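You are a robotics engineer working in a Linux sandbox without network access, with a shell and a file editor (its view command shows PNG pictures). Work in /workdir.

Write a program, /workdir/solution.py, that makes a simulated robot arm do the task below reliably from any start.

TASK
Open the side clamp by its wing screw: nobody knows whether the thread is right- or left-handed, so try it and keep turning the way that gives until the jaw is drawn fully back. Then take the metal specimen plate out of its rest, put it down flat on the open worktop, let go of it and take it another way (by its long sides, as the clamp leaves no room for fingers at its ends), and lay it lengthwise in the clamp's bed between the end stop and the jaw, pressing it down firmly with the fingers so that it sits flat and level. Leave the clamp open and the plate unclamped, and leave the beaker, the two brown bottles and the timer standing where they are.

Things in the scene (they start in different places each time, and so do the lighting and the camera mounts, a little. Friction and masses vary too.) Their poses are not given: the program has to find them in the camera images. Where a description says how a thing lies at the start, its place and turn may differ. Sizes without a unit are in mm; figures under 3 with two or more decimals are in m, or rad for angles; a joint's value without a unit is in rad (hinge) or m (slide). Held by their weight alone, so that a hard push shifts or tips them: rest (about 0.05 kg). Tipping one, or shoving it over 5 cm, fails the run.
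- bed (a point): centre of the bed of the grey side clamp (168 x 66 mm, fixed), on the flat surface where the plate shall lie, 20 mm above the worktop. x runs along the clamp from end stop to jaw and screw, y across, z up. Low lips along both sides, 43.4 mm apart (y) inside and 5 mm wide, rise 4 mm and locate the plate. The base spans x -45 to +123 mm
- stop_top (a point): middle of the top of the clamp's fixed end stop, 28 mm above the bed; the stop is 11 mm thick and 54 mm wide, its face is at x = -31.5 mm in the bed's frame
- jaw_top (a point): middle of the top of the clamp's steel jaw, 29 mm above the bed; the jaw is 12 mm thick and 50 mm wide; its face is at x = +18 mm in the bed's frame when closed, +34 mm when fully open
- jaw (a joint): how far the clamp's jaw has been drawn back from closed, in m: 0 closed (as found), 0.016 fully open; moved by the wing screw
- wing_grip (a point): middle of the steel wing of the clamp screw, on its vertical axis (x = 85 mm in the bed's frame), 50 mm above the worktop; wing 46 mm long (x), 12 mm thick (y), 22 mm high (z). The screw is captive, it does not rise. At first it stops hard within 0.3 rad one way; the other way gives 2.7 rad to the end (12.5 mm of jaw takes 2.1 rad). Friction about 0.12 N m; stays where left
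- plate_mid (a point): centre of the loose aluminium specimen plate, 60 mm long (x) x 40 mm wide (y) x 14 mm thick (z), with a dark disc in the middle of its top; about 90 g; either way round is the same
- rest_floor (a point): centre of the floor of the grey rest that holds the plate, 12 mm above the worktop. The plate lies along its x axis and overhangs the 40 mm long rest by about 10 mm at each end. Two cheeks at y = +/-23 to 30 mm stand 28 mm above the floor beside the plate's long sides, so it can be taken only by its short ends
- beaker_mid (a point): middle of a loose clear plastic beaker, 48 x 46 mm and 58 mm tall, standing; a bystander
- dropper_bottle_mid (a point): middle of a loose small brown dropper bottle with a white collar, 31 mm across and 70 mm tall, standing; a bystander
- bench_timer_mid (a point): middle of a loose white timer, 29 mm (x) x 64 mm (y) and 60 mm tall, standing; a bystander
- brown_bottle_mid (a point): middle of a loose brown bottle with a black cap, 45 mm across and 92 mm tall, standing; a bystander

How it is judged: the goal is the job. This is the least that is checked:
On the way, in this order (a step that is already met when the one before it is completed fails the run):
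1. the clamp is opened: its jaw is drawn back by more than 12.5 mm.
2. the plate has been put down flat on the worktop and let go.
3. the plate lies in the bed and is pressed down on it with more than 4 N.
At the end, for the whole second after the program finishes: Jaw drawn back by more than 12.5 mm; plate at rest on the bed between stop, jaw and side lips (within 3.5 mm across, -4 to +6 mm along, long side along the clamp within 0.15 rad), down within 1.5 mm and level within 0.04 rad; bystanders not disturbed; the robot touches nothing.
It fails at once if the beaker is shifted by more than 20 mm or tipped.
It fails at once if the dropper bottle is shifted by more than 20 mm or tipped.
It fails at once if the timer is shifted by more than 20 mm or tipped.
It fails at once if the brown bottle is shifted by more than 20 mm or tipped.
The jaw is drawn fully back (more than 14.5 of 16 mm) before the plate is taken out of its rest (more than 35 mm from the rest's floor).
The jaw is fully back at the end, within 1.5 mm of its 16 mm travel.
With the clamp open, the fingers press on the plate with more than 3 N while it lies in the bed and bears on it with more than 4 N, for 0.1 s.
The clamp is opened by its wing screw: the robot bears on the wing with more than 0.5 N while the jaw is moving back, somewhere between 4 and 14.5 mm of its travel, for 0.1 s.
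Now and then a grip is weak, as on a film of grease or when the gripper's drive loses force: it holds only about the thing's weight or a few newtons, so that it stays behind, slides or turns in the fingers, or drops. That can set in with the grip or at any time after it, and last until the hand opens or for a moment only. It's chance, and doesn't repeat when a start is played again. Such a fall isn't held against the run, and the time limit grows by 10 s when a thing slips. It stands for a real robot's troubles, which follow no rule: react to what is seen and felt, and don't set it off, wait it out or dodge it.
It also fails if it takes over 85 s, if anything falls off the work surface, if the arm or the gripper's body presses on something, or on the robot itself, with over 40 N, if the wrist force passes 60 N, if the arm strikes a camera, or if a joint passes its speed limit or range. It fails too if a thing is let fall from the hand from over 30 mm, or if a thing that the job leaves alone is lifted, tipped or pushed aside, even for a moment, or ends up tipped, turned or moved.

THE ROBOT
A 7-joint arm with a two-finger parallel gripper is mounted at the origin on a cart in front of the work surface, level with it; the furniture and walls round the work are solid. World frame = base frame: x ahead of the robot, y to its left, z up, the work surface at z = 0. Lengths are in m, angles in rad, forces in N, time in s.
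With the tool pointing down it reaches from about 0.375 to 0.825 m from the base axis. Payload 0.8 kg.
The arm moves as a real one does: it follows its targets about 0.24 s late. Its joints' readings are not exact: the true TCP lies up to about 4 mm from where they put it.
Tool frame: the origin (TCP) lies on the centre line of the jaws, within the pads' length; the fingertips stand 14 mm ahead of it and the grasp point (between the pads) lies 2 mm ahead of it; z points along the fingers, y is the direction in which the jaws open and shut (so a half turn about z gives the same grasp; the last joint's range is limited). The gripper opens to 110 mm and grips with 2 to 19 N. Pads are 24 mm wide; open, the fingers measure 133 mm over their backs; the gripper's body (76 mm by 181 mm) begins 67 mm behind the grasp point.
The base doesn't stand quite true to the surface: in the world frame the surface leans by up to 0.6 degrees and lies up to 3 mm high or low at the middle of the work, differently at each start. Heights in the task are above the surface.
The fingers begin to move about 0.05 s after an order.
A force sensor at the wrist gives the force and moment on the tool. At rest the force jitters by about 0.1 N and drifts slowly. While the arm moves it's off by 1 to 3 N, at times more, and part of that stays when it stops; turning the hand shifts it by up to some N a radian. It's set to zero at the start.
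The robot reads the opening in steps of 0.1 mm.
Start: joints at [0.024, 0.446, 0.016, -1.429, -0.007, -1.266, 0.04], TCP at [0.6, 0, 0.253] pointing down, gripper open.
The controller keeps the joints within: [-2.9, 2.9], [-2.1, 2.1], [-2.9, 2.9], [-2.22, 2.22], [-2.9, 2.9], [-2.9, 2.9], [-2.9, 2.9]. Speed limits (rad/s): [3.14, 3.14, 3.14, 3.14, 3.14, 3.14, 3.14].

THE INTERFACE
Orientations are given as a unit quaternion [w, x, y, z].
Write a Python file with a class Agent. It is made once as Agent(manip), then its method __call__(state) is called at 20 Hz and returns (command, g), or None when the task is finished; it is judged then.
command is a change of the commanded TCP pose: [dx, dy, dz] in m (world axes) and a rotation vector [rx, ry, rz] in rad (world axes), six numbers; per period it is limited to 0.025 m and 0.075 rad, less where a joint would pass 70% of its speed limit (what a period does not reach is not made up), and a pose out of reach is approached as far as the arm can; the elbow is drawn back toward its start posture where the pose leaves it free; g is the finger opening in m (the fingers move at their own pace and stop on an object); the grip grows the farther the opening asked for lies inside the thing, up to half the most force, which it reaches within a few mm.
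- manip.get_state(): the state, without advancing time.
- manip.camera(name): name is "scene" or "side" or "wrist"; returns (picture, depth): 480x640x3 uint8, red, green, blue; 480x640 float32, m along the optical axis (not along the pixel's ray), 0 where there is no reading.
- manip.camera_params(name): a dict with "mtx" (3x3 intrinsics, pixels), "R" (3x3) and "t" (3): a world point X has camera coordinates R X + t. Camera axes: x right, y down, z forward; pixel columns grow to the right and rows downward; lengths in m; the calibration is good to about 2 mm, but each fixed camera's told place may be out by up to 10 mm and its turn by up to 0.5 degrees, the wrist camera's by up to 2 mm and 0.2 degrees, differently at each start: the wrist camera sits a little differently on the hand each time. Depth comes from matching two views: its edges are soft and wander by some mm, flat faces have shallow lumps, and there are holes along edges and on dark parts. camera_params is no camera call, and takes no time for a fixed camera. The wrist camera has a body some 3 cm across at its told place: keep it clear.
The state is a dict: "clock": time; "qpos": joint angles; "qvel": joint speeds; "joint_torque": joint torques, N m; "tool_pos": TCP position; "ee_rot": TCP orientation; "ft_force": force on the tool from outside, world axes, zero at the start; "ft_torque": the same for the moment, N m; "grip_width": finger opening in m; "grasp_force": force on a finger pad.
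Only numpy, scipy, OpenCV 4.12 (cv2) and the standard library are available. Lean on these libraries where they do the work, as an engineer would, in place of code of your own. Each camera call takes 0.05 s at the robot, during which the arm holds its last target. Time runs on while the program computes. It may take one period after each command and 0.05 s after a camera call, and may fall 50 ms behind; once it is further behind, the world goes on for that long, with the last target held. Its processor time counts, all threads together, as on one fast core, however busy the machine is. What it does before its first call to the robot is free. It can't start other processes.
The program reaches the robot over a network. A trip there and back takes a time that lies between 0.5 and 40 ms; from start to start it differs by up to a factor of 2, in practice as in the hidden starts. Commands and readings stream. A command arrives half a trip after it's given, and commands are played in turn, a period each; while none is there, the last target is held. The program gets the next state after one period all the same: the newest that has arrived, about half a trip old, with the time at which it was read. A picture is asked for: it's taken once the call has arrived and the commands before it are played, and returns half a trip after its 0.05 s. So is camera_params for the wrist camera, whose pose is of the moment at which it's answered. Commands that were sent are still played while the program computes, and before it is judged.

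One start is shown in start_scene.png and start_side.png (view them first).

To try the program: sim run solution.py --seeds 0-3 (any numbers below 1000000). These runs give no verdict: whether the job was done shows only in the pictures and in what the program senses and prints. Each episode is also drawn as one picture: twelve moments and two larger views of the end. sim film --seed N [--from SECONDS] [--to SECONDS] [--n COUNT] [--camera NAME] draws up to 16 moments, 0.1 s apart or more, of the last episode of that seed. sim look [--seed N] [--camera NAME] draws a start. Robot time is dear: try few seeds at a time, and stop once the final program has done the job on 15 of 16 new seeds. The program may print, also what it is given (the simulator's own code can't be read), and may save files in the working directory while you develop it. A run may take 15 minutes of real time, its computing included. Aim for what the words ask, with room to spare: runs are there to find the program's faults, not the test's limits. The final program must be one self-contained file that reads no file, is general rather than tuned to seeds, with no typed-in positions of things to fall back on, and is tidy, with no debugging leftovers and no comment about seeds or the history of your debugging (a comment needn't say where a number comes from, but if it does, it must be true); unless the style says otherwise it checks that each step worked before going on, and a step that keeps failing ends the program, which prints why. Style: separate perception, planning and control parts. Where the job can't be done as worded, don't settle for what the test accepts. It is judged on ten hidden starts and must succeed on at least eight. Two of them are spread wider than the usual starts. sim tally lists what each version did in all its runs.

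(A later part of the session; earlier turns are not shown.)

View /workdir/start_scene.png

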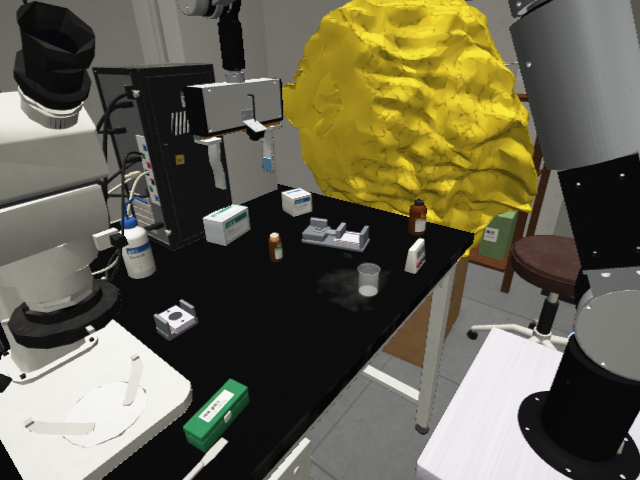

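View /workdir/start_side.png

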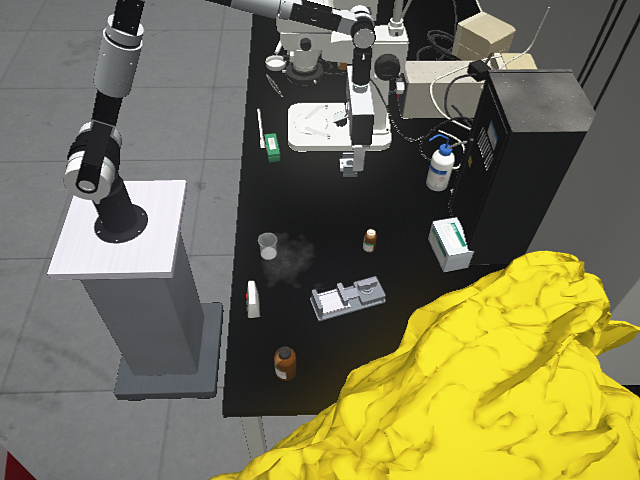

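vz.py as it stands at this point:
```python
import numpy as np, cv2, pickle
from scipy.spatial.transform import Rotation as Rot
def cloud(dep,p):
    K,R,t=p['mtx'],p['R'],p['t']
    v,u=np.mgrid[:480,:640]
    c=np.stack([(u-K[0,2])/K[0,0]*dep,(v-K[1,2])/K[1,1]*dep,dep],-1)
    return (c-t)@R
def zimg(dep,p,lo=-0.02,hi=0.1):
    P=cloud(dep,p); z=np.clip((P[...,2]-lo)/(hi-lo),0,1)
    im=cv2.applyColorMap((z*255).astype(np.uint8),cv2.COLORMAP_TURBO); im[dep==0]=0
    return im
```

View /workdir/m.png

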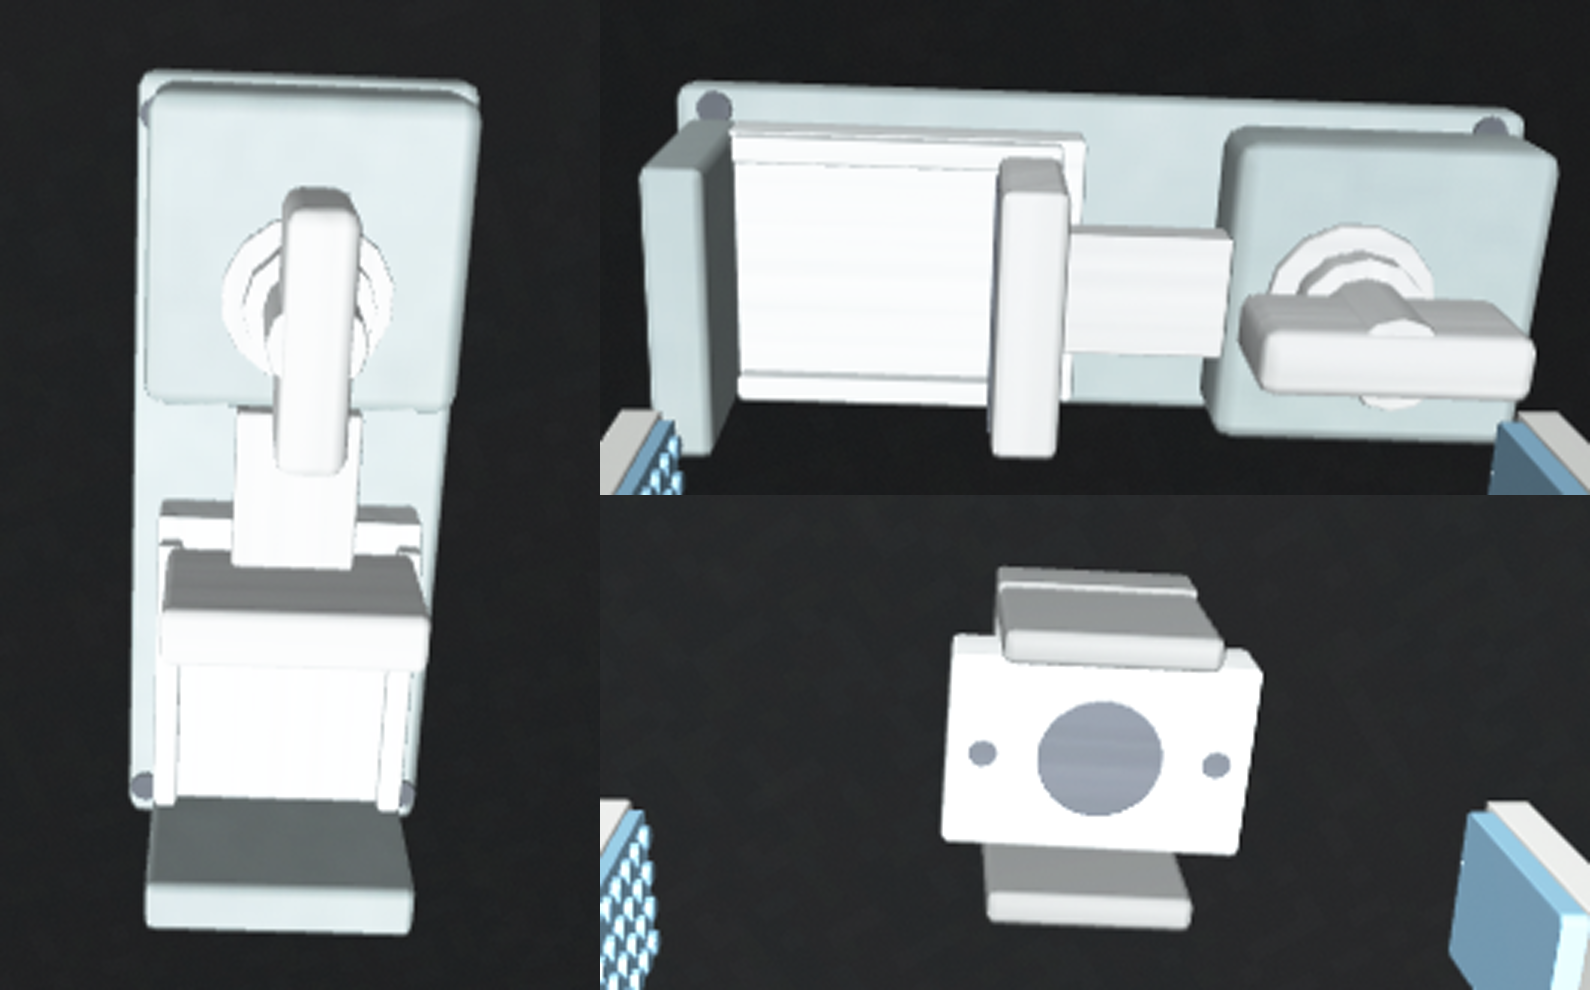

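```bash
cd /workdir; python3 -c "
from vz import *
np.set_printoptions(precision=2,suppress=True,linewidth=200)
log,fr=pickle.load(open('data/exp2.pkl','rb'))
def row(i):
  st,p,y,g=log[i]
  R=Rot.from_quat(st['ee_rot'],scalar_first=True)
  e=(R*(Rot.from_euler('z',y)*Rot.from_euler('x',np.pi)).inv()).as_rotvec()
  print(i,round(st['clock'],2),(st['tool_pos']-p)*1e3,e*1e3,np.round(st['qpos']*1e3,1),st['joint_torque'][:6])
for i in range(210,300,2):row(i)
for i in range(376,410,2):row(i)
for i in range(520,570,2):row(i)
"
```

```text
210 11.04 [ 8.16 -1.48 -0.98] [   1.51   -0.7  -263.58] [  -80.6   504.3   225.8 -1728.7  -134.5  -922.7  -742.6] [ -2.26 -22.17   2.06   3.13  -0.88   0.36]
212 11.14 [ 6.85 -1.03 -0.95] [   1.56   -0.75 -195.81] [  -89.4   500.1   238.9 -1736.5  -141.3  -920.8  -833.2] [ -2.19 -22.02   2.02   3.18  -0.86   0.37]
214 11.24 [ 5.39 -0.53 -0.94] [   1.57   -0.81 -120.2 ] [  -94.9   496.9   247.4 -1742.5  -145.6  -919.1  -907.7] [ -2.08 -21.87   1.94   3.22  -0.87   0.37]
216 11.34 [ 4.27 -0.14 -0.93] [  1.58  -0.84 -63.1 ] [  -96.7   494.8   250.5 -1746.2  -146.9  -917.9  -962.6] [ -1.83 -21.75   1.85   3.27  -0.85   0.37]
218 11.44 [ 3.86 -0.13 -0.88] [  1.47  -1.27 -28.93] [  -96.7   493.8   250.5 -1747.7  -147.   -917.   -996.5] [  2.66 -22.3   -1.22   3.02   0.03   0.36]
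220 11.54 [ 2.99  0.66 -0.86] [  2.33  -1.15 -11.02] [  -93.3   492.6   247.2 -1749.3  -143.7  -916.  -1015.8] [  2.33 -22.06  -2.5    3.15   0.27   0.35]
222 11.64 [ 1.76  0.12 -0.78] [ 1.57 -0.47 -4.81] [  -86.6   491.4   237.4 -1750.5  -138.5  -915.4 -1026.9] [  2.34 -21.81  -2.05   3.23   0.29   0.38]
224 11.74 [ 0.95 -0.24 -0.65] [ 0.75 -0.19 -2.35] [  -79.    490.7   226.9 -1750.6  -133.2  -915.  -1034.2] [  2.27 -21.76  -2.01   3.41   0.29   0.37]
226 11.84 [ 0.14 -0.18 -0.77] [ 0.29  0.59 -0.91] [  -71.3   490.6   217.1 -1750.7  -128.   -914.7 -1039.8] [  2.2  -21.62  -2.08   4.07   0.29   0.36]
228 11.94 [-0.65 -0.05 -0.92] [-0.04  1.44 -0.04] [  -64.1   490.6   208.  -1750.7  -123.   -914.5 -1044.6] [  2.17 -20.73  -2.11   5.08   0.29   0.36]
230 12.04 [-1.4   0.   -1.05] [-0.31  2.25  0.43] [  -57.4   490.6   199.4 -1750.6  -118.2  -914.3 -1048.9] [  2.17 -19.42  -2.13   6.42   0.29   0.36]
232 12.14 [-2.11 -0.02 -1.16] [-0.53  3.04  0.64] [  -51.2   490.6   191.2 -1750.7  -113.5  -914.2 -1052.9] [  2.18 -17.67  -2.18   8.08   0.29   0.36]
234 12.24 [-2.35 -0.05 -0.97] [-0.62  2.97 -4.11] [  -45.3   490.6   183.4 -1749.8  -109.   -914.1 -1056.8] [  2.18 -15.5   -2.18   8.7    0.28   0.39]
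236 12.45 [-0.39 -0.04  0.82] [ -0.31  -1.74 -40.46] [  -34.9   490.7   169.4 -1743.8  -101.2  -913.9 -1063.6] [  1.98 -10.96  -2.07   8.29   0.29   0.36]
238 12.55 [-0.13  0.02  0.59] [  -0.08   -1.56 -104.5 ] [  -32.2   491.8   165.8 -1742.4   -99.   -913.9 -1068.2] [  2.03 -11.68  -2.14   8.36   0.28   0.38]
240 12.65 [-0.1  -0.02  0.1 ] [  -0.07   -0.8  -180.55] [  -31.1   493.    164.2 -1741.8   -98.1  -913.9 -1085.1] [  1.72 -11.95  -1.91   8.36   0.25   0.37]
242 12.75 [-0.13 -0.01 -0.11] [  -0.06   -0.44 -255.64] [  -31.1   493.4   164.2 -1741.8   -98.1  -913.9 -1122.2] [ -2.84 -12.3    1.25   7.86  -0.56   0.37]
244 12.85 [ 0.27 -0.67 -0.06] [  -0.76   -1.04 -321.49] [  -34.6   493.4   167.8 -1741.8  -101.4  -913.9 -1181.6] [ -2.77 -14.     2.56   6.71  -0.87   0.35]
246 12.95 [ 1.35 -0.4   0.07] [  -0.36   -2.26 -371.14] [  -43.2   493.4   179.8 -1741.8  -108.5  -913.9 -1261.9] [ -2.86 -16.2    2.32   5.12  -0.89   0.29]
248 13.05 [ 2.82 -0.07  0.28] [   0.58   -3.87 -405.34] [  -55.2   493.4   196.3 -1741.8  -117.8  -913.9 -1359.9] [ -2.77 -18.63   2.33   3.16  -0.9    0.21]
250 13.15 [3.78 0.08 0.08] [   1.25   -4.47 -423.49] [  -69.5   493.4   215.4 -1743.3  -128.6  -913.9 -1471.4] [ -2.7  -21.07   2.35   2.93  -0.88   0.07]
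252 13.25 [ 3.68  0.12 -0.77] [   1.35   -3.24 -425.08] [  -85.1   493.4   236.1 -1747.2  -140.1  -913.9 -1592.1] [ -2.59 -22.71   2.39   3.13  -0.9   -0.1 ]
254 13.35 [ 3.72  0.15 -1.02] [   1.61   -3.15 -410.  ] [ -101.    492.4   257.1 -1751.2  -151.8  -913.9 -1717.2] [ -2.52 -22.07   2.41   3.11  -0.89  -0.31]
256 13.45 [ 3.78  0.17 -1.03] [   1.8    -3.28 -378.22] [ -116.2   491.2   277.3 -1754.8  -162.9  -914.3 -1842. ] [ -2.43 -21.92   2.38   3.1   -0.88  -0.36]
258 13.55 [ 3.77  0.18 -1.03] [   1.86   -3.25 -329.72] [ -129.8   490.3   295.3 -1758.2  -172.8  -914.9 -1961.9] [ -2.32 -21.87   2.36   3.13  -0.87  -0.33]
260 13.65 [ 3.76  0.18 -1.04] [   1.89   -3.24 -264.47] [ -141.1   489.6   310.2 -1760.9  -180.9  -915.4 -2071.9] [ -2.2  -21.85   2.31   3.14  -0.87  -0.34]
262 13.75 [ 3.75  0.19 -1.04] [   1.87   -3.29 -182.46] [ -149.1   489.1   320.9 -1762.9  -186.6  -915.8 -2167.3] [ -2.08 -21.81   2.24   3.17  -0.86  -0.34]
264 13.85 [ 3.74  0.21 -1.04] [   1.83   -3.35 -104.  ] [ -153.1   488.9   326.2 -1763.9  -189.4  -916.  -2243.3] [ -1.94 -21.8    2.13   3.2   -0.86  -0.34]
266 13.95 [ 3.74  0.21 -1.04] [  1.76  -3.39 -51.77] [ -153.4   488.9   326.6 -1764.   -189.6  -916.  -2295.3] [  1.65 -21.54  -0.08   3.6   -0.38  -0.29]
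268 14.05 [ 3.48  0.76 -1.14] [  2.07  -2.95 -21.93] [ -151.2   488.9   324.6 -1764.   -188.   -916.  -2325.6] [  2.43 -22.64  -2.27   3.68   0.28  -0.32]
270 14.15 [ 2.66  0.55 -1.  ] [ 1.87 -2.18 -9.46] [ -144.9   488.    315.8 -1764.   -182.7  -916.  -2342.8] [  2.37 -21.95  -1.91   3.38   0.29  -0.37]
272 14.25 [ 1.7   0.03 -0.72] [ 1.04 -1.51 -4.46] [ -136.9   486.8   304.4 -1764.   -176.6  -916.  -2353.6] [  2.33 -21.62  -1.83   3.57   0.28  -0.37]
274 14.35 [ 0.64 -0.14 -0.76] [ 0.42 -0.25 -2.06] [ -128.4   486.2   292.9 -1764.   -170.4  -916.  -2361.4] [  2.26 -21.62  -1.86   4.23   0.29  -0.29]
276 14.45 [-0.47 -0.16 -1.07] [-0.04  1.45 -0.77] [ -119.8   486.1   281.6 -1764.   -164.2  -916.  -2367.8] [  2.23 -21.43  -1.9    5.33   0.29  -0.2 ]
278 14.55 [-1.54 -0.17 -1.38] [-0.46  3.12 -0.03] [ -111.4   486.1   270.7 -1764.   -158.2  -916.  -2373.5] [  2.22 -20.57  -1.94   6.87   0.3   -0.04]
280 14.65 [-2.57 -0.2  -1.67] [-0.83  4.69  0.42] [ -103.3   486.1   260.1 -1764.   -152.3  -916.  -2378.8] [  2.21 -19.26  -1.97   8.77   0.29   0.14]
282 14.75 [-2.35 -0.19 -1.17] [-0.88  3.88  0.44] [  -95.5   486.1   249.9 -1761.6  -146.7  -916.  -2383.9] [  2.2  -17.56  -1.99   8.53   0.29   0.36]
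284 14.96 [-0.44 -0.09  0.61] [-0.56 -0.99  5.53] [  -80.7   486.1   230.2 -1754.9  -135.7  -915.1 -2393.5] [  1.94 -12.81  -1.83   8.34   0.28   0.37]
286 15.06 [-0.05 -0.06  1.03] [-0.51 -2.09 21.38] [  -76.2   486.1   224.3 -1753.2  -132.4  -914.9 -2396.3] [  2.24 -10.88  -2.06   8.39   0.28   0.39]
288 15.16 [0.05 0.05 0.74] [-0.2  -1.79 45.36] [  -71.5   487.3   218.1 -1751.7  -128.7  -914.7 -2397.3] [  2.38 -11.46  -2.25   8.43   0.29   0.38]
290 15.26 [-0.01  0.01  0.2 ] [-0.07 -0.91 74.94] [  -64.9   489.    209.2 -1750.   -123.6  -914.5 -2395.6] [  2.41 -11.69  -2.28   8.47   0.29   0.38]
292 15.36 [-0.03 -0.04 -0.17] [ -0.01  -0.33 102.79] [  -56.4   490.7   197.7 -1747.7  -117.2  -914.3 -2384.1] [  2.42 -11.72  -2.31   8.47   0.29   0.38]
294 15.46 [-0.02 -0.03 -0.36] [  0.02  -0.04 130.67] [  -46.3   492.3   184.3 -1745.1  -109.5  -914.2 -2364.8] [  2.41 -11.71  -2.39   8.47   0.3    0.37]
296 15.56 [-0.02 -0.01 -0.46] [  0.04   0.1  157.84] [  -34.8   493.9   169.1 -1742.2  -100.8  -914.  -2337.2] [  2.41 -11.71  -2.44   8.47   0.29   0.37]
298 15.66 [-0.03  0.02 -0.5 ] [  0.06   0.18 184.3 ] [  -22.2   495.6   152.3 -1739.1   -91.2  -914.  -2301.9] [  2.41 -11.72  -2.51   8.47   0.29   0.37]
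376 19.56 [ 0.56  0.13 -0.44] [ -0.8   -1.88 133.61] [  444.3   651.2  -519.  -1615.    371.3  -973.3  1535.9] [ -1.77 -17.35  -1.63   7.59  -0.91   0.03]
378 19.66 [ 0.48 -0.53 -0.55] [ -3.12  -0.82 104.06] [  443.4   651.2  -517.7 -1615.    367.4  -973.3  1589. ] [ -2.52 -21.03  -0.35   7.02  -0.86   0.42]
380 19.76 [ 0.76 -0.31 -1.36] [-4.21  0.2  74.29] [  440.3   651.   -511.6 -1615.    362.2  -972.   1634.2] [ -2.58 -24.65  -0.63   6.26  -0.88   0.39]
382 19.86 [ 1.4   0.01 -1.42] [-4.51 -0.35 44.57] [  435.4   648.8  -503.  -1615.    355.2  -970.2  1671.1] [ -2.58 -24.1   -0.57   5.32  -0.89   0.38]
384 19.96 [ 2.34  0.24 -0.82] [-4.5  -2.08 23.44] [  428.7   644.7  -491.9 -1615.    346.1  -968.1  1699.6] [ -2.7  -24.52  -0.31   3.36  -0.88   0.38]
386 20.06 [2.92 0.74 0.03] [-2.94 -3.83 11.99] [  419.6   638.2  -476.9 -1616.5   335.2  -965.6  1719.6] [ -2.67 -23.6   -0.46   2.59  -0.89   0.35]
388 20.16 [ 1.89  0.61 -0.04] [-1.5  -2.59  5.53] [  409.4   631.5  -461.3 -1621.2   323.8  -963.1  1733.7] [ -2.5  -23.4   -0.4    2.98  -0.88   0.39]
390 20.26 [ 1.04  0.24 -0.2 ] [-0.7  -1.49  2.12] [  399.3   625.4  -446.2 -1625.6   312.4  -960.6  1744.6] [ -2.43 -23.35  -0.33   3.02  -0.88   0.38]
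392 20.36 [ 0.59 -0.02 -0.29] [-0.28 -0.9   0.51] [  389.7   620.1  -431.6 -1629.1   301.3  -958.1  1753.9] [ -2.4  -23.32  -0.26   3.02  -0.88   0.39]
394 20.46 [ 0.35 -0.13 -0.35] [-0.08 -0.55 -0.15] [  380.6   615.2  -417.7 -1632.1   290.6  -955.8  1762.2] [ -2.4  -23.32  -0.2    3.02  -0.88   0.37]
396 20.56 [ 0.2  -0.16 -0.41] [-0.   -0.31 -0.35] [  372.    610.8  -404.4 -1634.7   280.3  -953.6  1770.1] [ -2.42 -23.31  -0.16   3.02  -0.88   0.38]
398 20.66 [ 0.12 -0.13 -0.45] [ 0.01 -0.16 -0.35] [  363.7   606.6  -391.5 -1637.2   270.4  -951.5  1777.6] [ -2.45 -23.28  -0.12   3.03  -0.88   0.38]
400 20.76 [ 0.06 -0.1  -0.48] [ 0.01 -0.07 -0.29] [  355.7   602.7  -379.  -1639.5   260.9  -949.6  1784.8] [ -2.45 -23.25  -0.06   3.04  -0.87   0.38]
402 20.86 [ 0.04  0.14 -0.63] [ 0.   -0.02 -3.11] [  348.    599.   -367.  -1641.7   251.8  -947.8  1791.7] [ -2.44 -23.22  -0.01   3.04  -0.87   0.37]
404 21.07 [ 0.    1.79 -1.69] [  0.21   0.   -25.31] [  333.7   592.3  -345.3 -1645.7   235.6  -944.7  1804. ] [ -2.22 -22.85  -0.18   3.1   -0.86   0.37]
406 21.17 [ 0.01  4.53 -3.67] [ -0.11   0.04 -66.46] [  329.2   590.4  -338.7 -1646.9   230.3  -943.9  1806.3] [ -2.78 -23.61   0.26   3.04  -0.87   0.37]
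408 21.27 [-0.04  8.1  -6.21] [  -0.3     0.27 -119.29] [  321.6   587.   -328.8 -1648.5   222.4  -943.4  1803.2] [ -3.04 -23.91   0.31   3.07  -0.89   0.37]
520 26.98 [ 2.14 -3.27 12.34] [  -3.55   -5.93 -250.59] [ -564.7   611.7   156.5 -1493.2  -105.9 -1038.2 -1058.2] [ -2.4  -14.44   1.89   3.62  -0.92   0.39]
522 27.07 [ 2.13 -3.27 10.66] [  -3.58   -5.77 -210.05] [ -574.    614.3   170.4 -1499.   -115.9 -1031.6 -1137.3] [ -2.33 -14.49   1.9    3.63  -0.91   0.38]
524 27.18 [ 2.12 -3.27  8.53] [  -3.62   -5.61 -158.39] [ -581.6   616.7   181.5 -1503.8  -124.1 -1025.7 -1207.4] [ -2.25 -14.58   1.87   3.66  -0.9    0.38]
526 27.27 [ 2.1  -3.25  6.1 ] [ -3.67  -5.45 -98.99] [ -586.8   618.9   189.2 -1507.5  -130.  -1021.  -1265.6] [ -2.15 -14.67   1.82   3.66  -0.89   0.38]
528 27.38 [ 2.09 -3.23  4.24] [ -3.68  -5.32 -53.64] [ -589.3   620.7   192.9 -1509.8  -132.9 -1017.5 -1308.7] [ -2.09 -14.75   1.75   3.7   -0.89   0.39]
530 27.48 [ 1.96 -3.09  2.97] [ -3.5   -5.11 -26.68] [ -589.5   621.9   193.1 -1511.2  -133.3 -1015.2 -1335.3] [ -0.31 -14.59   1.12   3.42  -0.75   0.37]
532 27.57 [ 1.23 -2.6   1.64] [ -2.61  -3.49 -11.79] [ -589.4   622.7   193.1 -1513.6  -133.3 -1013.9 -1349.8] [  2.67 -14.64  -1.29   3.65   0.24   0.39]
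534 27.68 [ 1.26 -0.96  0.67] [-0.13 -2.98 -4.02] [ -586.9   623.4   191.4 -1514.8  -129.9 -1013.2 -1358.1] [  2.13 -14.62  -2.57   3.64   0.24   0.38]
536 27.77 [ 0.73 -0.61  0.15] [ 0.27 -1.87 -1.68] [ -582.5   623.9   185.  -1515.   -125.8 -1012.8 -1363.4] [  2.18 -14.55  -2.21   3.69   0.27   0.37]
538 27.88 [ 0.11 -0.47 -0.28] [ 0.28 -0.62 -0.95] [ -577.7   624.5   177.9 -1515.   -121.7 -1012.5 -1367.3] [  2.19 -14.55  -2.16   4.09   0.27   0.38]
540 27.98 [-0.34 -0.06 -0.69] [ 0.54  0.51 -0.33] [ -573.1   625.    171.5 -1515.   -117.6 -1012.4 -1370.6] [  2.14 -14.57  -2.22   4.73   0.26   0.38]
542 28.07 [-0.73  0.37 -1.09] [0.91 1.55 0.14] [ -568.8   625.5   165.5 -1515.   -113.8 -1012.3 -1373.6] [  2.11 -14.55  -2.25   5.62   0.27   0.37]
544 28.18 [-1.15  0.72 -1.46] [1.3  2.53 0.4 ] [ -564.8   626.    159.9 -1515.   -110.1 -1012.2 -1376.4] [  2.12 -14.56  -2.29   6.73   0.26   0.37]
546 28.27 [-1.59  0.99 -1.83] [1.7  3.47 0.53] [ -561.2   626.5   154.6 -1515.   -106.6 -1012.2 -1379.1] [  2.12 -14.57  -2.3    8.04   0.25   0.37]
548 28.49 [-1.31  0.77 -1.59] [1.31 2.91 0.34] [ -554.7   627.5   144.9 -1512.4  -100.2 -1012.1 -1383.9] [  2.03 -14.63  -2.23   8.8    0.26   0.39]
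550 28.59 [-0.69  0.46 -1.07] [0.8  1.56 0.24] [ -553.    627.7   142.4 -1510.5   -98.4 -1012.1 -1385.3] [  2.18 -14.54  -2.4    8.79   0.26   0.41]
552 28.69 [-0.38  0.27 -0.8 ] [0.52 0.86 0.13] [ -550.8   628.    139.1 -1509.1   -96.1 -1012.1 -1387.1] [  2.17 -14.59  -2.39   8.83   0.27   0.41]
554 28.79 [-0.23  0.14 -0.67] [0.34 0.53 0.02] [ -548.3   628.5   135.2 -1507.9   -93.5 -1012.1 -1389. ] [  2.16 -14.61  -2.38   8.84   0.25   0.42]
556 28.89 [-0.14  0.07 -0.6 ] [ 0.23  0.35 -0.02] [ -545.6   628.9   131.1 -1506.9   -90.8 -1012.1 -1391.1] [  2.15 -14.63  -2.4    8.85   0.25   0.42]
558 28.99 [-0.04  0.03 -0.56] [ 0.12  0.11 -0.02] [ -542.9   629.3   127.1 -1506.    -88.  -1012.  -1393.1] [  2.14 -14.64  -2.42   8.85   0.26   0.36]
560 29.09 [-0.    0.02 -0.53] [ 0.08  0.04 -0.02] [ -540.2   629.8   123.2 -1505.1   -85.4 -1012.  -1395.1] [  2.13 -14.65  -2.43   8.85   0.27   0.34]
562 29.19 [ 0.02  0.01 -0.51] [ 0.06 -0.02 -0.01] [ -537.7   630.2   119.4 -1504.3   -82.8 -1012.  -1397.1] [  2.13 -14.65  -2.45   8.86   0.26   0.32]
564 29.29 [ 0.04  0.   -0.51] [ 0.04 -0.06 -0.02] [ -535.2   630.6   115.7 -1503.6   -80.3 -1012.  -1399. ] [  2.13 -14.66  -2.46   8.85   0.26   0.29]
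566 29.39 [ 0.05 -0.   -0.5 ] [ 0.02 -0.09 -0.02] [ -532.9   631.    112.2 -1502.9   -77.9 -1012.  -1400.8] [  2.13 -14.67  -2.48   8.85   0.26   0.27]
568 29.49 [ 0.06 -0.01 -0.5 ] [ 0.01 -0.12 -0.02] [ -530.6   631.4   108.7 -1502.2   -75.5 -1012.  -1402.6] [  2.12 -14.67  -2.5    8.86   0.27   0.24]
```

```bash
cd /workdir; cat > geo.py <<'E'
from vz import *
np.set_printoptions(precision=2,suppress=True,linewidth=220)
log,fr=pickle.load(open('data/exp2.pkl','rb'))
def plane(P,dep):
    Q=P[dep>0][::7]; Q=Q[abs(Q[:,2])<.012]
    for th in (.012,.004,.002,.0015):
        if th<.012: Q=Q[abs(np.c_[Q[:,:2],np.ones(len(Q))]@c-Q[:,2])<th]
        c=np.linalg.lstsq(np.c_[Q[:,:2],np.ones(len(Q))],Q[:,2],rcond=None)[0]
    return c
ims=[]
for i,f in enumerate(fr):
    P=cloud(f[1],f[2]); c=plane(P,f[1]); print(i,'plane',c[:2]*1e3,(c@[.56,0,1])*1e3)
    if 2<=i<=7:
        h=P[...,2]-P[...,:2]@c[:2]-c[2]; ok=(f[1]>0)&(np.hypot(P[...,0]-.57,P[...,1]-.03)<.1)
        S=P[ok&(h>.044)&(h<.051)][:,:2]
        yaw=-.37;ex=np.array([np.cos(yaw),np.sin(yaw)]);u=(S-[.57,.03])@ex
        st=S[u<-.05].mean(0); w=P[ok&(h>.058)&(h<.064)][:,:2].mean(0)
        yaw=np.arctan2(*(w-st)[::-1]);ex=np.array([np.cos(yaw),np.sin(yaw)]);ey=np.array([-ex[1],ex[0]])
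        o=st+.037*ex; print('   ',o*1e3,yaw,np.linalg.norm(w-st))
        X=(P[...,:2]-o)@ex*1e3;Y=(P[...,:2]-o)@ey*1e3;H=h*1e3
        ok=(f[1]>0)&(abs(Y)<40)&(X>-55)&(X<135)&(H<70)
        im=np.zeros((400+350,950,3),np.uint8)
        col=cv2.applyColorMap(np.clip(H[ok]*4,0,255).astype(np.uint8),cv2.COLORMAP_TURBO)[:,0]
        for x,y,z,cc in zip(X[ok],Y[ok],H[ok],col):
            cv2.circle(im,(int((x+55)*5),int((40-y)*5)),1,cc.tolist(),-1)
            im[min(749,int(740-z*5)),int((x+55)*5)]=255
        for x in range(-50,135,10): cv2.putText(im,str(x),((x+55)*5,412),0,.35,(0,255,255)); im[:400:4,(x+55)*5]=255
        for y in range(-30,40,10): im[(40-y)*5,::4]=255
        for z in range(0,70,10): im[740-z*5,::4]=(0,255,255)
        ims.append(im)
        if i==4:
            for n,(a,b,cc,d) in dict(base=(44,52,20,28),bed=(-20,0,-15,15),bar=(42,52,-8,8),house=(65,110,20,25),stop=(-39,-35,-20,20),jaw=(22,26,-20,20),wing=(70,100,-3,3)).items():
                print(n,np.median(H[ok&(X>a)&(X<b)&(Y>cc)&(Y<d)]))
cv2.imwrite('m.png',np.vstack([np.hstack([ims[2],ims[3]]),np.hstack([ims[4],ims[5]])]))
# fingers in tool frame
im=np.zeros((600,1700,3),np.uint8)
for f,col in ((fr[0],(255,255,255)),(fr[10],(0,255,0))):
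    st=f[3];R=Rot.from_quat(st['ee_rot'],scalar_first=True).as_matrix()
    T=(cloud(f[1],f[2])[f[1]>0]-st['tool_pos'])@R*1e3;T=T[(T[:,2]<25)&(abs(T[:,1])<110)&(T[:,2]>-90)&(abs(T[:,0])<55)]
    im[((T[:,2]+90)*5).astype(int),((T[:,1]+110)*5).astype(int)]=col
    im[((T[:,2]+90)*5).astype(int),((T[:,0]+280)*5).astype(int)]=col
im[::50,::4]=(0,255,255);im[::4,::50]=(0,255,255)
cv2.imwrite('m2.png',im)
E
python3 geo.py
```

View /workdir/m.png

View /workdir/m2.png

```text
0 plane [-7.2   9.35] -1.94419832948939
1 plane [-4.9  12.55] -1.2047518154808212
2 plane [-7.86  7.88] -2.358408942116443
    [529.97  43.89] -0.3668236630442082 0.12139208399444767
3 plane [-7.71  7.2 ] -2.2992856542449704
    [530.27  43.59] -0.365984394689555 0.11900740861788645
4 plane [-7.99  8.21] -1.712041728683411
    [531.09  43.71] -0.3620662757425669 0.12168764867394417
base 10.274171722203109
bed 20.25148655702903
bar 31.032258357496666
house 30.311181474533996
stop 48.05636534777359
jaw 49.32349366990343
wing 61.30859199089467
5 plane [-4.27  8.7 ] -1.2452942660385218
    [533.61  44.74] -0.3837627257469728 0.11875810210576931
6 plane [-5.95 10.27] -1.4226979865453053
    [532.08  44.47] -0.36976582137213904 0.11940497151870974
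7 plane [-8.26 10.84] -1.9192829535408873
    [530.95  44.27] -0.3609756535261775 0.12013506774002686
8 plane [-4.72 12.83] -0.4118870518927398
9 plane [-4.5  13.91] -0.2064653316138504
10 plane [-3.76 13.78] -0.026046861078066544
11 plane [-3.68 13.72] -0.03247640393622738
```

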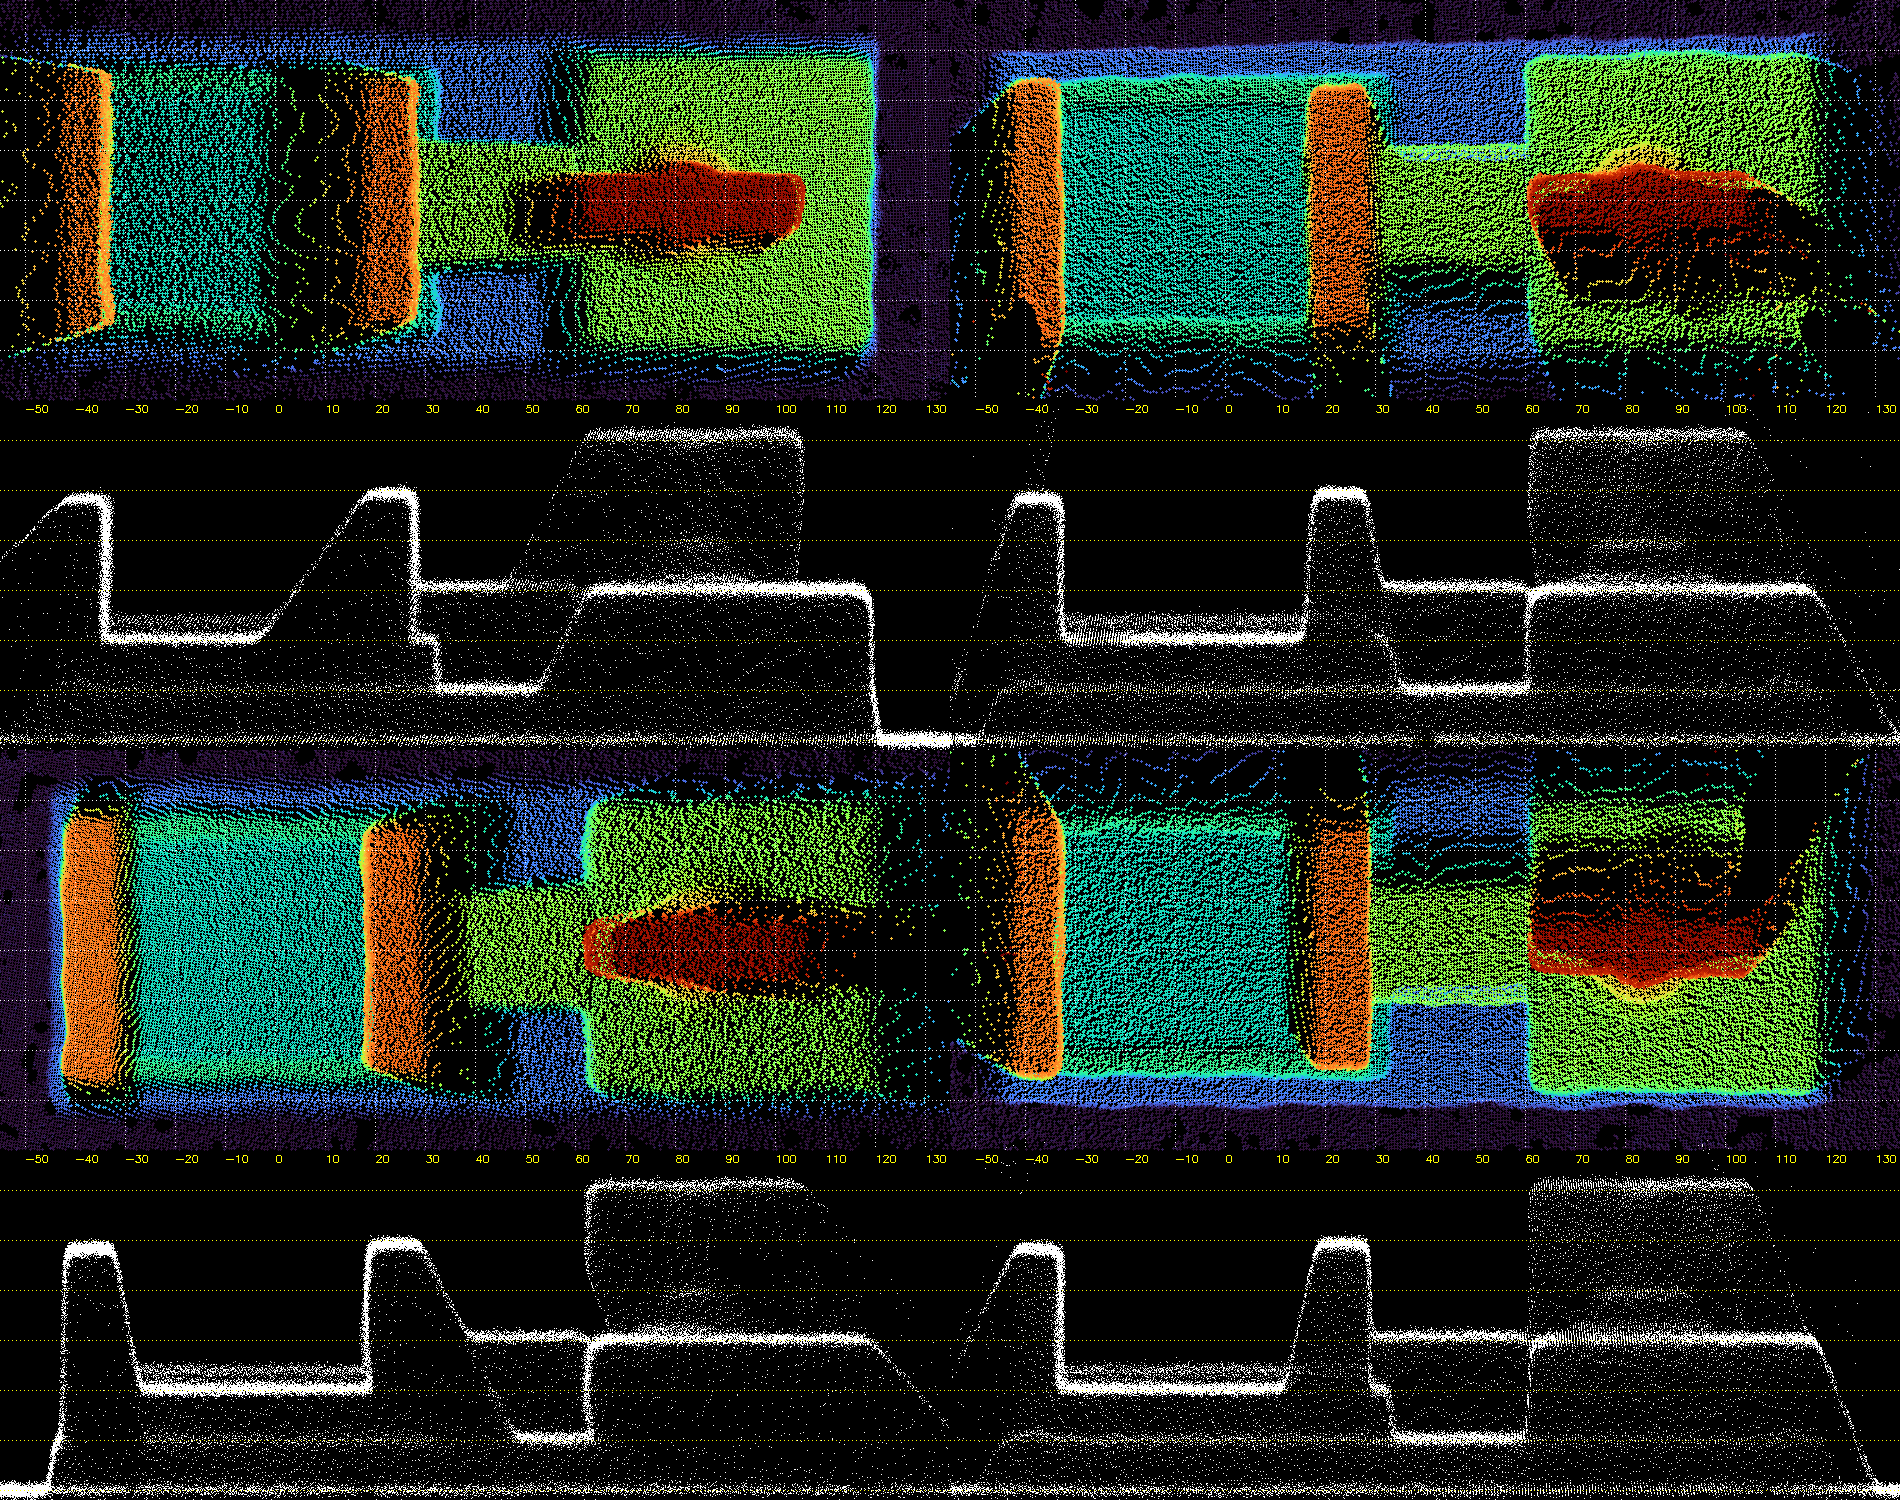

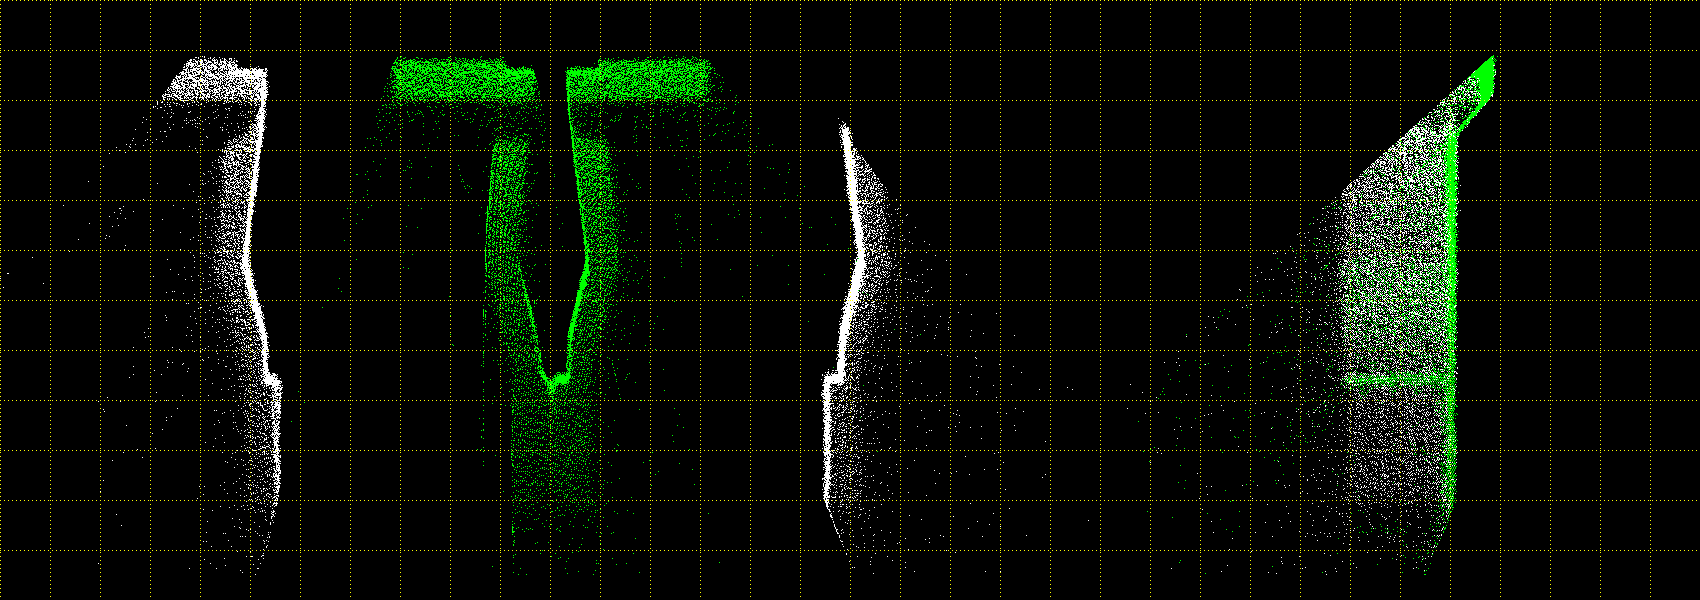

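```bash
cd /workdir; python3 -c "
from vz import *
import glob
d=pickle.load(open(sorted(glob.glob('data/cap*'))[1],'rb'))
H=np.full((200,300),-.05)
for c in ('scene','side','wrist'):
  dep=d[c][1];P=cloud(dep,d[c][2]);g=cv2.morphologyEx(dep,cv2.MORPH_GRADIENT,np.ones((3,3)));P=P[(dep>0)&(g<.03)]
  i=((1.1-P[:,0])/.005).astype(int);j=((.75-P[:,1])/.005).astype(int);ok=(i>=0)&(i<200)&(j>=0)&(j<300)
  np.maximum.at(H,(i[ok],j[ok]),P[ok,2])
im=cv2.applyColorMap(np.clip(H/.5*255,0,255).astype(np.uint8),cv2.COLORMAP_TURBO);im[H<-.04]=0
im=cv2.resize(im,None,fx=5,fy=5,interpolation=0)
for x in np.arange(.2,1.1,.1): im[int((1.1-x)*1000),::3]=255; cv2.putText(im,'%.1f'%x,(0,int((1.1-x)*1000)),0,.5,(255,255,255))
for y in np.arange(-.7,.75,.1): im[::3,int((.75-y)*1000)]=255; cv2.putText(im,'%.1f'%y,(int((.75-y)*1000),12),0,.5,(255,255,255))
cv2.imwrite('m.png',im)
log,fr=pickle.load(open('data/exp2.pkl','rb'))
def fkc(q):
  R=Rot.identity();cols=[]
  ax=['z','y','z','y','z','y','z'];sg=[1,1,1,-1,1,-1,1]
  Rs=[]
  for a,s,v in zip(ax,sg,q): R=R*Rot.from_euler(a,s*v);Rs.append(R)
  return np.array([[0,0,1]]+[Rs[k].apply([0,0,1]) for k in (1,3,5)]).T,R
A=np.vstack([fkc(l[0]['qpos'])[0] for l in log[::5]]);b=np.concatenate([l[0]['tool_pos'] for l in log[::5]])
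x=np.linalg.lstsq(A,b,rcond=None)[0];print(x,abs(A@x-b).max())
"
```

View /workdir/m.png

```text
[0.17021723 0.45134054 0.42497103 0.19528337] 0.03181396736401454
```

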